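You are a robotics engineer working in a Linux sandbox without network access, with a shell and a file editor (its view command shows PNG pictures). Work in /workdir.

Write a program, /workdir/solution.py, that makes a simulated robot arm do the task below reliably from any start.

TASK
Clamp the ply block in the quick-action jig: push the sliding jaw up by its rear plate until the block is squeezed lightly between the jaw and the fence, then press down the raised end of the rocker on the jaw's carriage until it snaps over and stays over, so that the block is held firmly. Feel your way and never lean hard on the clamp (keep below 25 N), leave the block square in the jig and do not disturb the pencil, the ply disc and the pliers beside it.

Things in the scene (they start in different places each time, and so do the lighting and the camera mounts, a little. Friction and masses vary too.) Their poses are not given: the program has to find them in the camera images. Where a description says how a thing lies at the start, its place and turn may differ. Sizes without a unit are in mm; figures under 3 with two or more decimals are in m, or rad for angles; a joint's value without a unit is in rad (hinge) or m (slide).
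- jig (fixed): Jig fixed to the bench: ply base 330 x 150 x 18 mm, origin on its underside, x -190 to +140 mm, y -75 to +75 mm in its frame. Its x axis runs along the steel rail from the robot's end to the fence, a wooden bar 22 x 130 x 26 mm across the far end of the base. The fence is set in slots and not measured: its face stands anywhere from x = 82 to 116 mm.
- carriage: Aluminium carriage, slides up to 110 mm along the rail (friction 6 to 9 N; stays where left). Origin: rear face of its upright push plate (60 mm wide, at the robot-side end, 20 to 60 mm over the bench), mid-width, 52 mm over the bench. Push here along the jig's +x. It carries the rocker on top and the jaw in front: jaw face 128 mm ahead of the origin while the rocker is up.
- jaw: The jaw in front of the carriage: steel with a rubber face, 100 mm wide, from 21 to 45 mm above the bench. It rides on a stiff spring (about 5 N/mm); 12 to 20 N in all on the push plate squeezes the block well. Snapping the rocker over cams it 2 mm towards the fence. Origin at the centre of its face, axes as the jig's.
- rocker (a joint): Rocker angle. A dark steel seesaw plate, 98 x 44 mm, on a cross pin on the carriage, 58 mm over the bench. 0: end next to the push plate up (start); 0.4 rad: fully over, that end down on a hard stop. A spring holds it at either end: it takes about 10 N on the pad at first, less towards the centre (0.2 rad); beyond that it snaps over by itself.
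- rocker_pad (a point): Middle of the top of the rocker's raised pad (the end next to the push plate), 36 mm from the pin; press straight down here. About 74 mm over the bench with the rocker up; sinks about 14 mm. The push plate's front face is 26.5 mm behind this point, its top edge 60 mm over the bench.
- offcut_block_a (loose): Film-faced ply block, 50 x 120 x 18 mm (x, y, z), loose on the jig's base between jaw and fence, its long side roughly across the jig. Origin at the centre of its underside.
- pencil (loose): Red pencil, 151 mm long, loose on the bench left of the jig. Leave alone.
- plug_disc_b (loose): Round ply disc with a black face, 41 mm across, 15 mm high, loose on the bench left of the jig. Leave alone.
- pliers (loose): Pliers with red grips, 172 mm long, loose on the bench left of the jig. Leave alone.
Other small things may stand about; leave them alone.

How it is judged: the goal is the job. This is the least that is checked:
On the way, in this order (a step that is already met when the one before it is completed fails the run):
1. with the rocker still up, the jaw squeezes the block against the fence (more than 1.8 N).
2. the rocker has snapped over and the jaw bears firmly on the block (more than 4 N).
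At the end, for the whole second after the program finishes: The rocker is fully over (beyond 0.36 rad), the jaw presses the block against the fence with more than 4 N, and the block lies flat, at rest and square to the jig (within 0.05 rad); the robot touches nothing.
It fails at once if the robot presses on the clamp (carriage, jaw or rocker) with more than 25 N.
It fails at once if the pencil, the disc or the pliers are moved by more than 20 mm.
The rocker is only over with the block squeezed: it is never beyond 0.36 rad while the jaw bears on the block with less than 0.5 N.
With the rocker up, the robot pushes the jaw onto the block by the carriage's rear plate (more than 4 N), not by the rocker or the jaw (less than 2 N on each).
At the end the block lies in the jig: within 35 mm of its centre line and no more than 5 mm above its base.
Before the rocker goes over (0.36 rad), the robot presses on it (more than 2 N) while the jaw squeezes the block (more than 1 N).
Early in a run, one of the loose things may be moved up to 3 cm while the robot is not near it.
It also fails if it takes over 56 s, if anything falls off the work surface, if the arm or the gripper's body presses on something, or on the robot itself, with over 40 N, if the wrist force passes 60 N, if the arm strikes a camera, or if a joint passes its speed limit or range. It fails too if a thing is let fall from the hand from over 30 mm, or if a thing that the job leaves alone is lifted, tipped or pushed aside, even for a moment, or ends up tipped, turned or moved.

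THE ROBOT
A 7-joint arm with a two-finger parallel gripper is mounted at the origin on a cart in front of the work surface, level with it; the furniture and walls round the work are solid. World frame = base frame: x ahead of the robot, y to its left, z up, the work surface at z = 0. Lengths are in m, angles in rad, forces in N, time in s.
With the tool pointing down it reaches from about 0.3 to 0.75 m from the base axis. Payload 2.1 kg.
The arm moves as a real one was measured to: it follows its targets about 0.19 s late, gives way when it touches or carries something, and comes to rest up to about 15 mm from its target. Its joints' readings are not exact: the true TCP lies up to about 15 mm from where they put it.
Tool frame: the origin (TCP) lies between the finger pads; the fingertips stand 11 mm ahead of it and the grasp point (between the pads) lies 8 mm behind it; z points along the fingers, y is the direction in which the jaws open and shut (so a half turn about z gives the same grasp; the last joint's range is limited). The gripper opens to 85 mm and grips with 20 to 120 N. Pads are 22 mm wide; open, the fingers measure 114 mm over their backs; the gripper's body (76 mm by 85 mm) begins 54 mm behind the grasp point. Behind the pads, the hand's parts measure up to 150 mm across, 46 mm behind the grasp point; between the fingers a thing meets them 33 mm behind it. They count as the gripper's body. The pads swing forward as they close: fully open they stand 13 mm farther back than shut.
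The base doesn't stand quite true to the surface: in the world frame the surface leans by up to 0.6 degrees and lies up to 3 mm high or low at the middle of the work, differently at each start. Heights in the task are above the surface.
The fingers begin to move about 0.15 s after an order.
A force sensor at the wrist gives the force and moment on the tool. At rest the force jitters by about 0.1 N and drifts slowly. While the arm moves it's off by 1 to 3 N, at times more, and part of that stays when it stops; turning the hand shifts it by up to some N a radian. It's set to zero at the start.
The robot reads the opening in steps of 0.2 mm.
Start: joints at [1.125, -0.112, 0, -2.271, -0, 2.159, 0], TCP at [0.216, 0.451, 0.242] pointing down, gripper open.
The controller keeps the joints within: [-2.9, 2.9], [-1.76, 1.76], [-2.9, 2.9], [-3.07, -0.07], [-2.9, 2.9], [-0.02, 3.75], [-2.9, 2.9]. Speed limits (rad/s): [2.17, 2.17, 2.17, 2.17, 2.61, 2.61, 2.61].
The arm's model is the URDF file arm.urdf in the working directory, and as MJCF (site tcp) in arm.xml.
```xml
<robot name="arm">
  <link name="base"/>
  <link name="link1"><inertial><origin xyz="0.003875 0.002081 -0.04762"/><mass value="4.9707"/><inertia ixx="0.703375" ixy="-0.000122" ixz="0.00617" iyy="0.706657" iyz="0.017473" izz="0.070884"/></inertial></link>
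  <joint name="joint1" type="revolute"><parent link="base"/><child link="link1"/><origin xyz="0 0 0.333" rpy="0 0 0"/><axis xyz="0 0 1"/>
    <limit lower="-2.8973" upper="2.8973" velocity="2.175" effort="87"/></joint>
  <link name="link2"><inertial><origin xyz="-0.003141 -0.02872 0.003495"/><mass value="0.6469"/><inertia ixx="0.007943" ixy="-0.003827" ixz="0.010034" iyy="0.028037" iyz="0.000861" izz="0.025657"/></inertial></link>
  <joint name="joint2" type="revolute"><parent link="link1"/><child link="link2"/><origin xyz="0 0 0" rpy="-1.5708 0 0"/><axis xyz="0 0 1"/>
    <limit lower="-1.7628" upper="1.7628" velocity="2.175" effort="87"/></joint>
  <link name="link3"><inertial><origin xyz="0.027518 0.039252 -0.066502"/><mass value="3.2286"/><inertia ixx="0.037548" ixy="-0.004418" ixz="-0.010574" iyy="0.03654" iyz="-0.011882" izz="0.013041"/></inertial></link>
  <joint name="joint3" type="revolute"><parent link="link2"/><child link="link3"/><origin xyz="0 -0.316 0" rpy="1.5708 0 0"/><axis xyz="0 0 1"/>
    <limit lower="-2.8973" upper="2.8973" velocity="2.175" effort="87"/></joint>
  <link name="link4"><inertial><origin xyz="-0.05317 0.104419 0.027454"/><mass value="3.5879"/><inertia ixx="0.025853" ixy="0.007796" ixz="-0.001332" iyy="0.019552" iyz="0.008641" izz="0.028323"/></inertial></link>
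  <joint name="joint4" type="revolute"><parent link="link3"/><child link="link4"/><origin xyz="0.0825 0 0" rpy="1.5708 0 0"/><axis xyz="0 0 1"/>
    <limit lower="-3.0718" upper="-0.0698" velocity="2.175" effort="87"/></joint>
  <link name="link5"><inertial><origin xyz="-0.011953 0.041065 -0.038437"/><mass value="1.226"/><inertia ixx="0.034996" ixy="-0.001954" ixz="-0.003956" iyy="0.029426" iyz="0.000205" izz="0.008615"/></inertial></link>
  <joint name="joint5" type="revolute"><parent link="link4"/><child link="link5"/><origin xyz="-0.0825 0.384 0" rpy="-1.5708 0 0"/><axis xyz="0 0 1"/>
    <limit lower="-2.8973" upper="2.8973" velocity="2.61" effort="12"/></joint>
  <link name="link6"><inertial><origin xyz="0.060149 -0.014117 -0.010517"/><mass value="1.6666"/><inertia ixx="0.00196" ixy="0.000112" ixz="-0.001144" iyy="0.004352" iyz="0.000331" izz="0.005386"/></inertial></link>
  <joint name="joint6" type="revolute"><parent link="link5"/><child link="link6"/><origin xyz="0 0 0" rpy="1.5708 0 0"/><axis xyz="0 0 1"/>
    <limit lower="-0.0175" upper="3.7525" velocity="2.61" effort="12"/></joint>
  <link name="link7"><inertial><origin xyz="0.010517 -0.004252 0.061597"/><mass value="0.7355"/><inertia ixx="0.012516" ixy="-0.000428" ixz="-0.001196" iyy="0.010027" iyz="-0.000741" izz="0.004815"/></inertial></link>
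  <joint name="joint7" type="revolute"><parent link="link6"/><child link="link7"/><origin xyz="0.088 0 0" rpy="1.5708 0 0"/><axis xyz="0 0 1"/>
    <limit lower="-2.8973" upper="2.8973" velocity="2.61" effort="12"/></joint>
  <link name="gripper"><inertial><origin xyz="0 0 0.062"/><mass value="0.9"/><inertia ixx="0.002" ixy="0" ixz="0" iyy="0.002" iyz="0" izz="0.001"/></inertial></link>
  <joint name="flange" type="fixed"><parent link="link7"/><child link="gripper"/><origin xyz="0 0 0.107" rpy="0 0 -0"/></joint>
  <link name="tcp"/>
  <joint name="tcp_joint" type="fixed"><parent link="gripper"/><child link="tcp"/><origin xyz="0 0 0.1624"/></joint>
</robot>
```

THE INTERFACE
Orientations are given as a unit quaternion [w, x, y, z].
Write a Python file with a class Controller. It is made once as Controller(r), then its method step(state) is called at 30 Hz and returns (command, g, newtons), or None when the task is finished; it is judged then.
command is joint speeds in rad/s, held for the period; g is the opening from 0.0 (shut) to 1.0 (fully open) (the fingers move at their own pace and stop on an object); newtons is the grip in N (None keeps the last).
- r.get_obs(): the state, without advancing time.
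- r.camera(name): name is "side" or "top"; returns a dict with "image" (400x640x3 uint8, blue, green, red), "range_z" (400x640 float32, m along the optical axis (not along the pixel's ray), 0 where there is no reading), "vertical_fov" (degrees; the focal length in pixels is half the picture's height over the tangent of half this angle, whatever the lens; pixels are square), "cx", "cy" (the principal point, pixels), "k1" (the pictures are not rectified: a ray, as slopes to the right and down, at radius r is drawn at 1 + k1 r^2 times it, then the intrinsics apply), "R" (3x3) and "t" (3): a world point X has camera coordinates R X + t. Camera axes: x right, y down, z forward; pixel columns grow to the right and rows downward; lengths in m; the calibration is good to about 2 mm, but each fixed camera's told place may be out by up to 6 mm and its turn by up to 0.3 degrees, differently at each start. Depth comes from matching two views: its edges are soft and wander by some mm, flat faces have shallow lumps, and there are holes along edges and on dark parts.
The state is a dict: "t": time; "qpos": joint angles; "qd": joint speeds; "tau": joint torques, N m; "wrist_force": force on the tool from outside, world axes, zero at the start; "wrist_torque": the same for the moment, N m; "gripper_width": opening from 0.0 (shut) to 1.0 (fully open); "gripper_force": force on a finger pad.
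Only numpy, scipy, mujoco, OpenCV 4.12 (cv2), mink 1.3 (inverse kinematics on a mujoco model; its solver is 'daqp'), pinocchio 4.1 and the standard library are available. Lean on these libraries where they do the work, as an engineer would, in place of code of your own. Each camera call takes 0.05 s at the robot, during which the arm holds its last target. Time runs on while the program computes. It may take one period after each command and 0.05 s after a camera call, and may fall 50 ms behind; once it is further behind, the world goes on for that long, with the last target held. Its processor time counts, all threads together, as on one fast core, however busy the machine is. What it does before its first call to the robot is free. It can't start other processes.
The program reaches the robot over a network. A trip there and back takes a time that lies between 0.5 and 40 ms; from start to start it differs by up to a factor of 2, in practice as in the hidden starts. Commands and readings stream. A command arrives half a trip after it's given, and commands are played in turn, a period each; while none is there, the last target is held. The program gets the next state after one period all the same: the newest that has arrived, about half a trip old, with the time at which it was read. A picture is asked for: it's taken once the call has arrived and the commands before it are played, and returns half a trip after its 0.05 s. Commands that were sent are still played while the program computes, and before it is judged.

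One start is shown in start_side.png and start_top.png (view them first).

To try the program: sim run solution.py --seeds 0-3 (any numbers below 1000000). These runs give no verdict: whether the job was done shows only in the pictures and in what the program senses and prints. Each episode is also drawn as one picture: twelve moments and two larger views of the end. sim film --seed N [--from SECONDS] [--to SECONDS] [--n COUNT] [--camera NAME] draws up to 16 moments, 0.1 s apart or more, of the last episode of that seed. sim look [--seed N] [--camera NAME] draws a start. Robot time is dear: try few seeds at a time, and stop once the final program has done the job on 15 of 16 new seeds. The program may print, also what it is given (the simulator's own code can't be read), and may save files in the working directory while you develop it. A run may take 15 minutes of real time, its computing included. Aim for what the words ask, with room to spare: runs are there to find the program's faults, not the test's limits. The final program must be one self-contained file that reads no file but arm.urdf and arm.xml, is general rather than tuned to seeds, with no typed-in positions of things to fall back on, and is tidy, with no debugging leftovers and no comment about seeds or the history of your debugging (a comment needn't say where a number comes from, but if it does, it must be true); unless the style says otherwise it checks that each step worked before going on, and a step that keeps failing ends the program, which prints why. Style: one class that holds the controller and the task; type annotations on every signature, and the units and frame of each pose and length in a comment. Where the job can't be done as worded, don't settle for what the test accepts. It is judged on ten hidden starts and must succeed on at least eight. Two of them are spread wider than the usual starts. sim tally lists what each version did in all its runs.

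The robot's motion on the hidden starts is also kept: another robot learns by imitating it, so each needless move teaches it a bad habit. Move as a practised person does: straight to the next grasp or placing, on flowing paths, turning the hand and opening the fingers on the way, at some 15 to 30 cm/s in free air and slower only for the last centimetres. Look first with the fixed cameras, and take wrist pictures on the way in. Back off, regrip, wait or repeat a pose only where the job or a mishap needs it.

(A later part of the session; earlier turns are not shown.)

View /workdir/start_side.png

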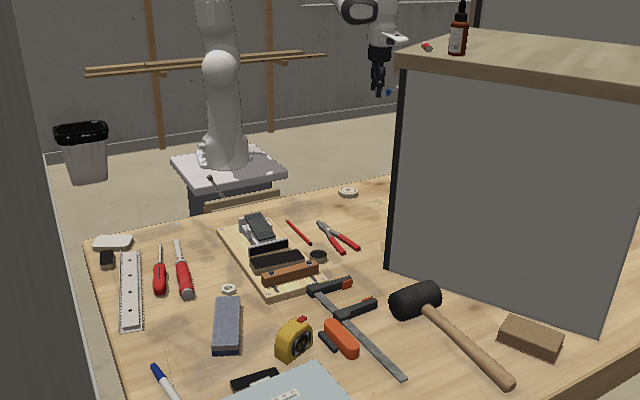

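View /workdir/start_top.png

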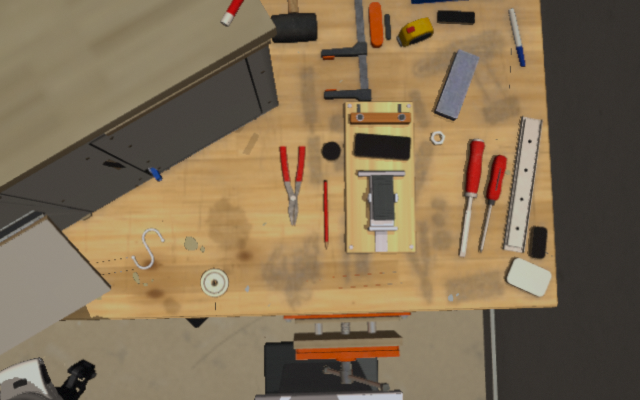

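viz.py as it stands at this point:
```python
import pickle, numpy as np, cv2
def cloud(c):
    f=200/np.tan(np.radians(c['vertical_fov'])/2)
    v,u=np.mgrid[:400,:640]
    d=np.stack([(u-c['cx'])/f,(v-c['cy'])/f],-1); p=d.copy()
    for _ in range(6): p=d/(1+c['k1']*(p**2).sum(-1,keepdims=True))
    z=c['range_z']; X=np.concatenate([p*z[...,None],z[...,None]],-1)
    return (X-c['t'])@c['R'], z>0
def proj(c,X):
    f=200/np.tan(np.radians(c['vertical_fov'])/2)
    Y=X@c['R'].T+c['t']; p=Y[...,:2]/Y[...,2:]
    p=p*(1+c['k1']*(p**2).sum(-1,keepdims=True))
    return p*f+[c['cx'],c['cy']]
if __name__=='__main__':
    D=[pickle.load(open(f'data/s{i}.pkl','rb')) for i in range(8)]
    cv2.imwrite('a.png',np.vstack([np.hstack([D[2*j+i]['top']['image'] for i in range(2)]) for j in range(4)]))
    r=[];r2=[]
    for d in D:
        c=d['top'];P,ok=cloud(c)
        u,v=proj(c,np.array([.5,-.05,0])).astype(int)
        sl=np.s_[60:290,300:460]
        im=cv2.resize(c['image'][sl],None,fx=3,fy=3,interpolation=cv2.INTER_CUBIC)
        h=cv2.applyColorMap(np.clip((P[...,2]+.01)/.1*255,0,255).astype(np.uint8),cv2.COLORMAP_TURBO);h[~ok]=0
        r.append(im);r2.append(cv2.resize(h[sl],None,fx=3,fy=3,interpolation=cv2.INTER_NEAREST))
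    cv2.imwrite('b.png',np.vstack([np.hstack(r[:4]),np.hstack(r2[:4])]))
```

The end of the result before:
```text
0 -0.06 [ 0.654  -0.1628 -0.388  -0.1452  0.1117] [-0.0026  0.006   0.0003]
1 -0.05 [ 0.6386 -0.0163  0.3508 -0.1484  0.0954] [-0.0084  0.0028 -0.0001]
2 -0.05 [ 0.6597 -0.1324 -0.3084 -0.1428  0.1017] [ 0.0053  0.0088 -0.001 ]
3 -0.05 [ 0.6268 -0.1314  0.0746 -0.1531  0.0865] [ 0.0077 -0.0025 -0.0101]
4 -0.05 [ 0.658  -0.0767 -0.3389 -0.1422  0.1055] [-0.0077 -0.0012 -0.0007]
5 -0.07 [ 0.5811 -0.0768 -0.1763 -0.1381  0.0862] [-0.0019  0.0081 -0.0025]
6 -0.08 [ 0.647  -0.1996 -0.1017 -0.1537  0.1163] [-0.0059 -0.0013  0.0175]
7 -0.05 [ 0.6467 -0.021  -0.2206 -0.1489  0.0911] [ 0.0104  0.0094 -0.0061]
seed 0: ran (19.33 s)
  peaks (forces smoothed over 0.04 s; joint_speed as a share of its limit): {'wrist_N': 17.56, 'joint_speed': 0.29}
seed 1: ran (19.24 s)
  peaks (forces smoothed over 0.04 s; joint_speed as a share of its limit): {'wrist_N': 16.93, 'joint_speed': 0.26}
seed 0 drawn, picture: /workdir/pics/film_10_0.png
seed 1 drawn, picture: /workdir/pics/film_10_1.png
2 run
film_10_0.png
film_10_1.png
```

```bash
cd /workdir; cat > pl.py <<'E'
import pickle,numpy as np,cv2
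from viz import *
np.set_printoptions(precision=1,suppress=True,linewidth=200)
rows=[]
for i in (0,1):
    L,pics,p=pickle.load(open(f'data/e{i}.pkl','rb'))
    c,s=np.cos(p[2]),np.sin(p[2]);R=np.array([[c,-s,0],[s,c,0],[0,0,1]]);o=np.r_[p[:2],0]+R[:,0]*p[3]
    for k,l in enumerate(L):
        if k%(6 if i==0 else 9)==0 or (i==0 and l['ph']=='press' and k%2==0):print(f"{l['t']:.2f}",l['ph'],(l['ref']-o)@R*1e3,(l['tcp']-o)@R*1e3,l['wrist_force']@R,(l['R'][:,2]@R)[:2]*57.3,(l['qt']-l['qpos'])*1e3 if k%18==0 else '')
    r=[]
    for sd,st,top in pics[1:5]:
        l=min(L,key=lambda l:abs(l['t']-st['t']));uv=proj(sd,l['tcp']);u,v=uv.astype(int)
        im=cv2.resize(sd['image'][v-60:v+40,u-40:u+40],None,fx=6,fy=6,interpolation=cv2.INTER_CUBIC)
        cv2.circle(im,tuple(((uv-[u-40,v-60]+.5)*6).astype(int)),3,(0,255,0),-1)
        z0=(sd['R']@l['tcp']+sd['t'])[2];Z=sd['range_z'][v-60:v+40,u-40:u+40]
        h=cv2.applyColorMap(np.clip((Z-z0+.1)/.25*255,0,255).astype(np.uint8),cv2.COLORMAP_TURBO);h[Z==0]=0
        r.append(np.vstack([im,cv2.resize(h,None,fx=6,fy=6,interpolation=0)]))
    cv2.imwrite(f'r{i}.png',np.hstack(r))
E
python3 pl.py
```

View /workdir/pics/film_10_0.png

View /workdir/r0.png

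View /workdir/r1.png

```text
0.00 fly [-492.9  402.3  241.9] [-492.9  402.3  241.9] [0. 0. 0.] [-0.  -0.1] [-0.  -0.7 -0.  -1.  -0.   1.3  0. ]
0.32 fly [-490.6  400.3  241.3] [-492.9  402.3  241.9] [-0.  -0.1  0. ] [-0.  -0.1] 
0.52 fly [-479.6  390.7  238.5] [-491.9  401.7  241.2] [-0.5  0.2 -0.3] [-0.  -0.1] 
0.72 fly [-456.3  370.1  232.5] [-482.6  395.8  236.2] [-1.3 -0.  -0.4] [-0.1 -0.8] [-31.6 -71.3 -27.3 -91.6  -8.1  34.   41.6]
0.92 fly [-419.7  338.   223.2] [-460.4  379.7  229. ] [-0.8 -0.  -1.5] [-0.4 -1.4] 
1.12 fly [-371.3  295.5  210.8] [-424.6  351.5  220.5] [-1.9  1.1 -0. ] [-0.9 -1.5] 
1.32 fly [-314.6  245.6  196.4] [-375.   310.3  209.3] [-2.2 -0.1 -1. ] [-1.  -1.5] [-127.8 -105.9  -70.4 -142.   -60.1   69.8   75.6]
1.52 fly [-253.7  192.2  180.8] [-317.2  258.8  195.9] [ 0.3  2.2 -0.5] [-1.1 -1.3] 
1.72 fly [-193.7  139.5  165.5] [-257.4  202.2  181.6] [ 0.7  2.7 -0.9] [-1.2 -0.8] 
1.92 fly [-139.3   91.7  151.6] [-202.   146.1  170.4] [2.4 0.5 1. ] [-1.   0.2] [ -70.5  105.1 -115.7   49.    -8.3   71.2   43.3]
2.12 fly [-94.6  52.4 140.2] [-154.8   94.8  156.8] [-0.2 -1.4  1.1] [-0.8  1. ] 
2.32 fly [-62.4  24.  132. ] [-111.9   52.8  145.8] [-0.4  0.5  1.8] [-0.4  0.8] 
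2.52 fly [-43.4   7.4 127.1] [-78.7  24.9 137. ] [ 0.3 -1.5 -0.6] [-0.4  0.6] [-10.7 121.2 -32.7  91.2  96.    9.9 -35.7]
2.72 fly [-35.9   0.8 125.2] [-56.6   8.1 130.1] [ 0.7  0.8 -1.4] [-0.4  0.2] 
2.92 fly [-35.  -0. 125.] [-45.2   0.6 125.9] [ 1.4 -0.1 -0.4] [-0.5 -0.3] 
3.12 fly [-35.  -0. 125.] [-41.9  -0.5 124.3] [ 1.1 -0.2 -0.6] [-0.5 -0.5] [  0.9  13.9  -4.3  14.4  25.2   5.7 -28.6]
3.32 fly [-35.  -0. 125.] [-41.4  -0.5 124.4] [ 0.8 -0.5 -0.2] [-0.5 -0.5] 
3.52 down [-35.  -0. 125.] [-41.4  -0.5 124.4] [ 0.4 -0.4 -0.2] [-0.5 -0.5] 
3.85 down [-35.   -0.  118.8] [-41.4  -0.4 124.4] [ 0.5 -0.4 -0.1] [-0.5 -0.5] [ -1.2  28.9  -0.9  10.2  41.4  20.9 -40.9]
4.05 down [-35.   -0.   97.9] [-41.2   0.  121.9] [ 0.4 -0.1  0.4] [-0.5 -0.3] 
4.25 down [-35.    0.   71.8] [-39.2   0.3 108.3] [ 1.3 -1.   1.1] [-0.4  0.1] 
4.45 down [-35.    0.   55.6] [-39.1   1.   83. ] [ 1.   0.4 -1. ] [-0.5  0. ] [-41.9  78.7  52.7   6.8  85.5  67.  -73.2]
4.65 down [-35.   0.  53.] [-40.5  -0.3  60.3] [ 1.  -0.3 -1.2] [-0.8 -0.5] 
4.85 down [-35.   0.  53.] [-41.2  -2.   52.2] [ 0.7 -0.7 -0.7] [-0.9 -0.8] 
5.05 down [-35.   0.  53.] [-40.7  -2.4  52.3] [ 0.4 -0.5 -0.2] [-0.8 -0.8] [-10.9   3.8  11.3   7.1  24.8  11.5 -29.7]
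5.25 push [-34.  -0.  53.] [-40.6  -2.5  52.3] [ 0.4 -0.7 -0.2] [-0.8 -0.8] 
5.58 push [-28.  -0.  53.] [-40.   -2.3  52.7] [ 0.2 -0.4 -0.2] [-0.7 -0.7] 
5.78 push [-22.  -0.  53.] [-35.2  -1.7  54.6] [ 0.5 -0.6  0.1] [-0.3 -0.5] [-24.2  30.9  19.3  40.9  32.2  -7.7 -36.8]
5.97 push [-16.  -0.  53.] [-28.6  -2.1  55.4] [ 0.8 -0.6  0.4] [ 0.1 -0.5] 
6.17 push [-10.  -0.  53.] [-21.8  -2.4  55. ] [ 0.3 -0.5  0.6] [ 0.4 -0.5] 
6.38 push [-4. -0. 53.] [-15.1  -2.5  54.6] [ 0.9 -0.2 -0.3] [ 0.7 -0.6] [-24.2  32.2  17.3  50.3  30.2 -32.6 -35. ]
6.58 push [ 2. -0. 53.] [-9.1 -2.6 54.5] [ 0.1 -0.6 -0.2] [ 0.7 -0.7] 
6.78 push [ 8. -0. 53.] [-8.1 -2.7 54.4] [-4.5 -1.1  3. ] [ 0.  -0.5] 
6.97 push [14. -0. 53.] [-8.1 -2.8 54.6] [-7.  -1.1  4. ] [-0.7 -0.4] [-26.3  48.7  18.4  68.9  31.7 -14.  -32.8]
7.17 push [20. -0. 53.] [-5.7 -2.9 54.7] [-7.4 -0.9  3.8] [-1.  -0.3] 
7.38 push [26. -0. 53.] [-0.6 -3.  54.7] [-6.8 -1.1  3.6] [-1.1 -0.3] 
7.58 push [32. -0. 53.] [ 5.2 -3.1 54.8] [-6.9 -0.8  3.1] [-1.1 -0.3] [-27.   56.9  17.8  80.   31.5  -9.3 -31.2]
7.78 push [38. -0. 53.] [11.1 -3.2 54.9] [-7.2 -0.8  3.5] [-1.2 -0.3] 
7.97 push [44. -0. 53.] [17.1 -3.3 54.9] [-7.4 -1.7  3.6] [-1.2 -0.4] 
8.18 push [50. -0. 53.] [23.  -3.4 55. ] [-7.7 -1.2  3.9] [-1.2 -0.4] [-27.1  57.   17.3  81.9  30.4  -9.2 -29.7]
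8.38 push [56. -0. 53.] [28.7 -3.5 55.1] [-7.4 -2.   3.6] [-1.2 -0.4] 
8.57 push [62. -0. 53.] [34.5 -3.6 55.2] [-7.2 -1.5  3.1] [-1.2 -0.5] 
8.78 push [68. -0. 53.] [40.5 -3.7 55.2] [-6.3 -1.   3.5] [-1.3 -0.5] [-27.3  58.1  16.8  84.8  29.5  -8.6 -28.2]
8.97 push [74. -0. 53.] [46.4 -3.8 55.3] [-7.1 -2.2  4.2] [-1.3 -0.5] 
9.18 push [80. -0. 53.] [52.4 -3.9 55.4] [-7.3 -1.3  3.8] [-1.3 -0.5] 
9.38 push [86. -0. 53.] [58.4 -4.  55.4] [-7.2 -1.2  3.6] [-1.3 -0.6] [-27.4  58.6  16.4  87.   28.5  -8.8 -26.8]
9.57 push [92. -0. 53.] [64.4 -4.1 55.5] [-7.2 -1.4  3.5] [-1.3 -0.6] 
9.78 push [98. -0. 53.] [69.2 -4.2 55.6] [-10.3  -2.1   5.4] [-1.5 -0.6] 
9.97 push [100.7  -0.   53. ] [69.5 -4.3 55.8] [-12.6  -2.4   6.4] [-2.3 -0.4] [-24.   60.5  14.9  85.9  26.5  11.5 -24.1]
10.18 push [102.7  -0.   53. ] [69.7 -4.4 55.8] [-13.2  -2.    6.7] [-2.7 -0.3] 
10.38 push [104.7  -0.   53. ] [69.8 -4.4 55.9] [-14.   -2.4   7. ] [-3.  -0.3] 
10.57 hold [105.7  -0.   53. ] [70.  -4.4 56. ] [-15.1  -2.5   7.4] [-3.2 -0.2] [-21.2  64.1  13.4  87.   25.5  29.9 -22.7]
10.78 hold [105.7  -0.   53. ] [70.1 -4.5 56. ] [-15.2  -2.4   7.5] [-3.4 -0.2] 
10.97 hold [105.7  -0.   53. ] [70.1 -4.5 56. ] [-15.2  -2.6   7.6] [-3.4 -0.2] 
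11.30 back [104.7  -0.   53. ] [70.1 -4.5 56. ] [-15.2  -2.4   7.6] [-3.4 -0.2] [-17.5  60.   11.6  78.6  25.4  37.7 -22.6]
11.50 back [89.6 -0.  53. ] [70.1 -4.5 56. ] [-15.3  -2.4   7.5] [-3.4 -0.2] 
11.70 back [68.4 -0.  53. ] [69.6 -4.4 55.7] [-8.8 -2.5  8.9] [-3.4 -0.2] 
11.90 back [62.1  0.  53. ] [69.  -3.4 53.2] [ 1.1 -0.8  0.4] [-1.8 -0.4] [ 39.2 -26.3 -23.6 -59.3  26.8  59.2 -24.2]
12.10 back [62.1  0.  61.7] [65.1 -0.6 47.4] [ 0.3 -0.2 -0.5] [-1.1 -0.8] 
12.30 back [62.1  0.  90.9] [66.6 -1.1 51.4] [-0.1 -0.2 -1.5] [-0.6 -0.8] 
12.50 back [ 62.1   0.  111.6] [69.7 -0.6 73. ] [-1.3  0.5 -2. ] [-0.  -0.4] [ 46.5 -91.6 -50.4 -25.3 -44.4 -60.   21.9]
12.70 back [ 63.3   0.  113. ] [ 71.7   1.4 101.5] [ 0.8 -1.3  0.9] [0.6 0.3] 
12.90 back [ 81.2   0.  113. ] [ 71.4   1.8 111. ] [ 0.7 -0.5  0.4] [0.7 0.7] 
13.10 back [106.6  -0.  113. ] [ 74.3   1.4 112.2] [-0.4  0.4 -0.8] [0.6 0.7] [-62.2  85.8  37.2 144.   -1.4 -70.7   6.2]
13.30 back [114.1  -0.  113. ] [ 93.8  -0.2 116.1] [ 1.6 -0.1 -0.4] [0.8 0.5] 
13.50 back [114.1  -0.  113. ] [107.7  -2.5 114.1] [ 0.5 -0.2 -0.1] [0.8 0.1] 
13.70 back [114.1  -0.  113. ] [110.4  -2.2 111.4] [ 0.8 -0.5 -0.3] [ 0.6 -0.1] [-10.9  11.7   8.7  29.   -0.9 -26.8   6.2]
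13.90 press [114.1  -0.  112. ] [110.8  -1.5 111.6] [ 0.4 -0.4  0.2] [ 0.6 -0.1] 
13.97 press [114.1  -0.  111. ] [110.9  -1.5 111.7] [ 0.1 -0.4  0.3] [ 0.6 -0.1] 
14.03 press [114.1  -0.  110. ] [110.9  -1.5 111.7] [ 0.2 -0.1  0.2] [ 0.6 -0.1] 
14.10 press [114.1  -0.  109. ] [110.8  -1.5 111.5] [ 0.1 -0.2  0.6] [ 0.6 -0.1] 
14.17 press [114.1  -0.  108. ] [110.7  -1.5 111.1] [ 0.3 -0.   0.5] [ 0.6 -0.1] 
14.23 press [114.1  -0.  107. ] [110.4  -1.6 110.3] [ 0.1 -0.4  0.2] [ 0.5 -0.2] 
14.30 press [114.1  -0.  106. ] [110.1  -1.7 109.4] [ 0.4 -0.2  0.1] [ 0.4 -0.2] 
14.37 press [114.1  -0.  105. ] [109.8  -1.8 108.4] [ 0.4 -0.4  0. ] [ 0.3 -0.2] 
14.43 press [114.1  -0.  104. ] [109.4  -1.9 107.4] [ 0.7 -0.5 -0.6] [ 0.3 -0.2] [-14.1  17.8  12.7  23.1   6.   -8.5   1.9]
14.50 press [114.1  -0.  103. ] [109.1  -2.  106.3] [ 0.6 -0.   0.4] [ 0.2 -0.3] 
14.57 press [114.1  -0.  102. ] [108.7  -2.1 105.4] [ 0.6 -0.8  0.2] [ 0.1 -0.3] 
14.63 press [114.1  -0.  101. ] [108.4  -2.1 104.4] [ 0.7 -0.7 -0.3] [-0.  -0.3] 
14.70 press [114.1  -0.  100. ] [108.1  -2.2 103.5] [ 0.6 -0.2 -0.3] [-0.1 -0.3] 
14.77 press [114.1  -0.   99. ] [107.8  -2.3 102.6] [ 0.6 -0.   0.3] [-0.2 -0.4] 
14.83 press [114.1  -0.   98. ] [107.5  -2.4 101.7] [ 0.3 -0.5 -0.2] [-0.2 -0.4] 
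14.90 press [114.1  -0.   97. ] [107.2  -2.4 100.8] [ 0.5 -0.7 -0.1] [-0.3 -0.4] 
14.97 press [114.1  -0.   96. ] [106.9  -2.5  99.9] [ 0.4 -0.4  0.3] [-0.4 -0.4] 
15.03 press [114.1  -0.   95. ] [106.6  -2.6  99. ] [ 0.6 -0.6  0.1] [-0.5 -0.4] [-13.6  19.1  13.2  20.5  12.8   7.8  -2.3]
15.10 press [114.1  -0.   94. ] [106.4  -2.6  98.1] [ 0.3 -0.   0.5] [-0.5 -0.5] 
15.17 press [114.1  -0.   93. ] [106.1  -2.7  97.2] [-0.1 -0.4  0.1] [-0.6 -0.5] 
15.23 press [114.1  -0.   92. ] [105.9  -2.8  96.3] [ 0.8 -0.3  0.5] [-0.7 -0.5] 
15.30 press [114.1  -0.   91. ] [106.   -2.7  96.2] [-1.9 -1.   3.5] [-0.7 -0.5] 
15.37 press [114.1  -0.   90. ] [106.   -2.7  96.2] [-2.2 -0.8  3.9] [-0.7 -0.5] 
15.43 press [114.1  -0.   89. ] [106.   -2.7  96.1] [-2.3 -0.9  4.4] [-0.7 -0.5] 
15.50 press [114.1  -0.   88. ] [106.   -2.7  96.1] [-2.2 -1.   5.1] [-0.7 -0.5] 
15.57 press [114.1  -0.   87. ] [106.   -2.8  96. ] [-2.3 -0.9  5.8] [-0.7 -0.5] 
15.63 press [114.1  -0.   86. ] [106.   -2.8  95.9] [-2.2 -0.8  6.5] [-0.7 -0.5] [-15.5  28.6  16.8  17.7  19.4  23.6  -6.4]
15.70 press [114.1  -0.   85. ] [105.9  -2.8  95.9] [-2.5 -0.8  7.3] [-0.7 -0.5] 
15.77 press [114.1  -0.   84. ] [105.9  -2.8  95.8] [-2.6 -0.9  8. ] [-0.7 -0.4] 
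15.83 press [114.1  -0.   83. ] [105.9  -2.8  95.8] [-3.  -0.8  8.7] [-0.7 -0.4] 
15.90 press [114.1  -0.   82. ] [105.9  -2.8  95.7] [-3.3 -0.9  9.2] [-0.7 -0.4] 
15.97 press [114.1  -0.   81. ] [105.9  -2.7  95.7] [-3.3 -0.8  9. ] [-0.7 -0.4] 
16.03 press [114.1  -0.   80. ] [105.8  -2.7  95.6] [-3.2 -1.   9.2] [-0.8 -0.4] 
16.10 press [114.1  -0.   79. ] [105.8  -2.7  95.4] [-3.1 -0.9  9. ] [-0.8 -0.4] 
16.17 press [114.1  -0.   78. ] [105.7  -2.7  95.2] [-3.2 -1.2  8.8] [-0.8 -0.3] 
16.23 press [114.1  -0.   77. ] [105.6  -2.8  95. ] [-3.2 -1.1  8.6] [-0.8 -0.3] [-14.9  43.4  18.5  16.7  26.   39.5 -10.4]
16.30 press [114.1  -0.   76. ] [105.5  -2.8  94.5] [-2.7 -1.4  8.2] [-0.9 -0.3] 
16.37 press [114.1  -0.   75. ] [105.2  -2.8  93.6] [-3.  -1.8  7.8] [-0.9 -0.3] 
16.43 press [114.1  -0.   74. ] [104.7  -2.7  92.1] [-3.1 -2.   6.6] [-1.  -0.3] 
16.50 press [114.1  -0.   73. ] [104.1  -2.7  89.9] [-2.8 -0.7  4.9] [-1.2 -0.3] 
16.57 press [114.1  -0.   72. ] [103.6  -2.7  86.9] [-2.3 -0.5  2.4] [-1.3 -0.4] 
16.63 press [114.1  -0.   71. ] [104.6  -2.5  83.2] [0.6 0.1 0.1] [-1.1 -0.5] 
16.83 up [114.1  -0.   72.7] [105.8  -2.4  80. ] [-2.5 -0.7  6.8] [-0.9 -0.5] [ -9.1  23.9   9.8  15.5  20.1  23.6 -12.2]
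17.03 up [114.1  -0.   87.6] [105.9  -2.4  80.1] [-3.5 -1.2  6.4] [-0.9 -0.5] 
17.23 up [114.1  -0.  115.3] [107.6  -2.   81.8] [ 0.5 -0.8 -0.8] [-0.7 -0.4] 
17.43 up [114.1  -0.  145.2] [115.9  -0.7  98.7] [ 0.4 -0.9 -2.1] [ 0.3 -0. ] [ 36.2 -72.4 -44.5  15.6 -34.9 -91.   21.8]
17.63 up [114.1  -0.  165.1] [119.    0.6 130.5] [ 0.5  1.1 -0.8] [0.6 0.6] 
17.83 up [114.1  -0.  170.5] [118.4   1.4 156.6] [0.6 0.2 0.8] [0.7 1. ] 
0.00 fly [-88.3 584.3 241.9] [-88.4 584.3 241.9] [0. 0. 0.] [-0. -0.] [-0.  -0.7 -0.  -1.  -0.   1.3  0. ]
0.43 fly [-87.6 576.1 240.2] [-88.3 584.2 241.8] [-0.1  0.2 -0. ] [-0. -0.] 
0.73 fly [-84.1 537.5 232.5] [-86.  573.5 236.3] [-0.3  1.6 -1.4] [-0.6 -0.5] [-27.5 -70.8 -29.7 -91.1  -8.5  34.   -8.7]
1.03 fly [-77.2 461.6 217.3] [-78.5 529.  225.1] [-1.   0.4  1.6] [-1.4 -0.7] 
1.33 fly [-67.6 356.7 196.4] [-67.1 443.  209.4] [1.3 0.3 1.2] [-1.6 -0.8] [-107.8 -115.3  -86.7 -148.9  -63.9   68.5  -52.4]
1.63 fly [-56.9 240.3 173.1] [-57.7 328.9 188.7] [-0.5  2.  -1.5] [-1.6 -0.6] 
1.93 fly [-47.2 133.1 151.6] [-53.5 212.8 169.3] [ 2.   0.1 -0.6] [-0.9  0.3] [ -79.    79.5 -116.5   26.3  -15.6   75.   -95.8]
2.23 fly [-39.9  53.4 135.7] [-53.7 115.9 150.6] [ 2.3 -0.6 -1.1] [0.1 0.9] 
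2.53 fly [-36.   10.7 127.1] [-48.5  46.5 137. ] [-0.3  0.8  0.2] [0.1 0.6] [-31.9 115.1 -12.4  79.7  91.8  18.5 -89.9]
2.83 fly [-35.    0.1 125. ] [-43.1  11.6 128. ] [ 0.  -0.2  0.2] [-0.3  0.2] 
3.13 fly [-35.   0. 125.] [-40.9   3.6 124.8] [-0.3  0.4  0.3] [-0.7 -0.1] [ -3.9  14.3   2.6  13.2  25.1   8.6 -29.7]
3.43 fly [-35.   0. 125.] [-40.6   3.3 124.8] [-0.2  0.4  0.1] [-0.7 -0.1] 
3.88 down [-35.    0.  118.8] [-40.6   3.3 124.8] [-0.   0.7 -0. ] [-0.7 -0.1] [ -8.4  30.2   8.4   8.9  41.4  25.3 -41.9]
4.17 down [-35.    0.   84.5] [-38.5   2.8 117.5] [-0.1  0.   0.9] [-0.3  0.2] 
4.47 down [-35.    0.   55.6] [-36.8   3.4  83.5] [-0.1  0.2  0.2] [-0.3  0.3] [-67.   81.1  77.    5.2  78.3  73.2 -68.9]
4.78 down [-35.   0.  53.] [-39.9   2.6  54.7] [-0.1  0.1 -0.2] [-1. -0.] 
5.08 down [-35.   0.  53.] [-40.3   1.7  52.5] [-0.2  0.1  0.3] [-1.  -0.1] [-11.    3.4  12.    5.6  24.6  11.8 -29.8]
5.51 push [-31.   0.  53.] [-40.2   1.7  52.5] [-0.1  0.1  0.5] [-1.  -0.1] 
5.81 push [-22.   0.  53.] [-34.6   2.5  54.5] [-0.7 -0.  -0.2] [-0.6 -0.1] [-15.9  27.4  23.1  35.5  29.2  -3.5 -22.7]
6.11 push [-13.   0.  53.] [-25.1   2.1  55.3] [-0.2  0.8 -0.2] [-0.1 -0.4] 
6.41 push [-4.  0. 53.] [-15.6   1.   54.8] [-0.1  0.6  0.5] [ 0.1 -0.6] [-15.7  29.4  21.3  44.1  24.9 -24.8 -11.1]
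6.71 push [ 5.  0. 53.] [-6.3  0.3 54.5] [-1.3 -0.2  0.8] [ 0.3 -0.8] 
7.01 push [14.  0. 53.] [-4.1  0.1 54.3] [-5.3  0.3  3.2] [-0.3 -0.4] [-12.9  36.8  24.8  55.9  24.  -20.5   2. ]
7.31 push [23.  0. 53.] [-2.2  0.1 54.4] [-8.2  0.3  4. ] [-0.7  0. ] 
7.61 push [32.  0. 53.] [ 5.4 -0.  54.5] [-7.9  0.7  3.3] [-0.9  0. ] [ -9.4  49.2  28.   72.   27.4 -12.1  16. ]
7.91 push [41.  0. 53.] [14.  -0.1 54.5] [-8.1  0.4  4. ] [-0.9  0. ] 
8.21 push [50.  0. 53.] [22.8 -0.1 54.6] [-7.6  1.2  3.1] [-1. -0.] [-10.   49.9  26.6  74.3  26.1 -11.7  19.3]
8.51 push [59.  0. 53.] [31.4 -0.1 54.6] [-8.2  0.5  3.9] [-1. -0.] 
8.81 push [68.  0. 53.] [39.8 -0.1 54.7] [-7.9  0.6  3.8] [-1.1 -0. ] [-10.3  51.4  25.6  77.5  25.6 -10.5  19.5]
9.11 push [77.  0. 53.] [48.6 -0.1 54.7] [-8.5  0.2  3.8] [-1.2 -0.1] 
9.41 push [86.  0. 53.] [57.5 -0.1 54.8] [-8.2  1.2  3.1] [-1.2 -0.1] [-10.9  52.3  24.5  79.8  24.3 -10.4  19.6]
9.71 push [91.  0. 53.] [59.9 -0.1 54.9] [-12.3   1.2   6.4] [-1.8  0.4] 
10.01 push [94.  0. 53.] [60.1 -0.2 54.9] [-14.3   1.    6.5] [-2.2  0.6] [-6.6 54.7 25.7 78.3 23.2 14.6 22.3]
10.31 hold [95.7  0.  53. ] [60.4 -0.2 55. ] [-15.2   0.8   7.1] [-2.4  0.8] 
10.61 hold [95.7  0.  53. ] [60.4 -0.2 55. ] [-15.3   1.    7.4] [-2.5  0.9] [-4.8 54.3 25.8 75.5 22.9 24.4 22.6]
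11.05 back [93.5  0.  53. ] [60.4 -0.2 55. ] [-15.3   1.    7.4] [-2.5  0.9] 
11.35 back [64.8  0.  53. ] [60.2 -0.2 54.8] [-10.6   1.3   7.8] [-2.5  0.9] [  9.7  -7.8  -1.7 -31.6  24.2  69.1  -3.8]
11.65 back [52.4  0.  53.1] [58.3 -2.3 50.6] [-0.4 -0.4  0.1] [-1.5  0.1] 
11.95 back [52.4  0.  80.3] [54.1 -3.9 48.4] [-0.  -0.2 -0.3] [-1.2 -0.2] [ 55.5 -82.2 -57.4 -29.6  -8.6 -36.5   4.7]
12.25 back [ 52.4   0.  112.6] [59.8 -5.8 79.7] [-0.1  0.6  0. ] [ 0.2 -0.4] 
12.55 back [ 63.4   0.  113. ] [ 61.   -3.5 110.7] [0.1 0.1 1.3] [1.  0.2] [ 12.8   3.7  -3.9  16.2 -17.3 -25.6  29.6]
12.85 back [ 99.7   0.  113. ] [ 67.6   0.1 113. ] [-0.7  0.3 -0.1] [0.9 0.3] 
13.15 back [104.4   0.  113. ] [ 97.    3.7 115.2] [0.5 1.  0.9] [ 0.9 -0.2] [-18.7  32.1  15.1  48.3  -0.3 -32.5  16.4]
13.45 press [104.4   0.  112.5] [100.8   0.1 111.3] [-0.2 -0.1  0.3] [ 0.5 -0.4] 
13.89 press [104.4   0.  108. ] [100.9  -0.  111.1] [-0.1  0.1 -0.3] [ 0.5 -0.4] [-14.4  17.   14.8  22.1   3.3 -14.8  12.1]
14.19 press [104.4   0.  103.5] [ 99.4   0.4 107. ] [ 0.5 -0.3  0.8] [ 0.1 -0.3] 
14.49 press [104.4   0.   99. ] [ 97.9   1.  102.8] [-0.1  0.5 -0.1] [-0.3 -0.2] [-14.3  18.8  15.4  19.5   9.3   3.3   8.2]
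14.79 press [104.4   0.   94.5] [96.6  1.4 98.8] [ 0.1 -0.3  0.2] [-0.7 -0.1] 
15.09 press [104.4   0.   90. ] [96.2  1.3 94.7] [-0.3 -0.4  0.5] [-0.8 -0.1] [-13.8  20.   15.7  16.4  15.1  16.5   4.4]
15.39 press [104.4   0.   85.5] [96.2  1.2 93.6] [-3.1  1.2  5.9] [-0.8 -0. ] 
15.69 press [104.4   0.   81. ] [96.2  1.2 93.4] [-4.   1.6  9.1] [-0.8  0. ] [-16.   34.2  20.   14.5  20.6  32.5   0.8]
15.99 press [104.4   0.   76.5] [96.   1.2 92.9] [-4.1  1.1  8.7] [-0.8  0.2] 
16.29 press [104.4   0.   72. ] [95.   1.2 89.9] [-3.9  1.4  7.2] [-1.   0.3] [-13.3  45.7  20.   13.8  25.3  48.5  -2.5]
16.59 up [104.4   0.   68. ] [96.2  0.6 77. ] [-11.8   3.   20.7] [-1.  -0.1] 
16.89 up [104.4   0.   81.5] [96.2  0.4 77.5] [-4.2  1.3  7.5] [-0.9  0. ] [ 3.6  3.  -1.4 14.1 11.5  2.7  2. ]
17.19 up [104.4   0.  123.2] [100.7  -1.1  82.5] [ 0.4  1.1 -2.2] [-0.4 -0.2] 
17.49 up [104.4   0.  160.4] [108.6  -2.3 122.6] [ 0.2 -0.6 -0.2] [0.6 0.2] [ 45.3 -67.  -47.2  11.3 -40.  -84.7  36.4]
```

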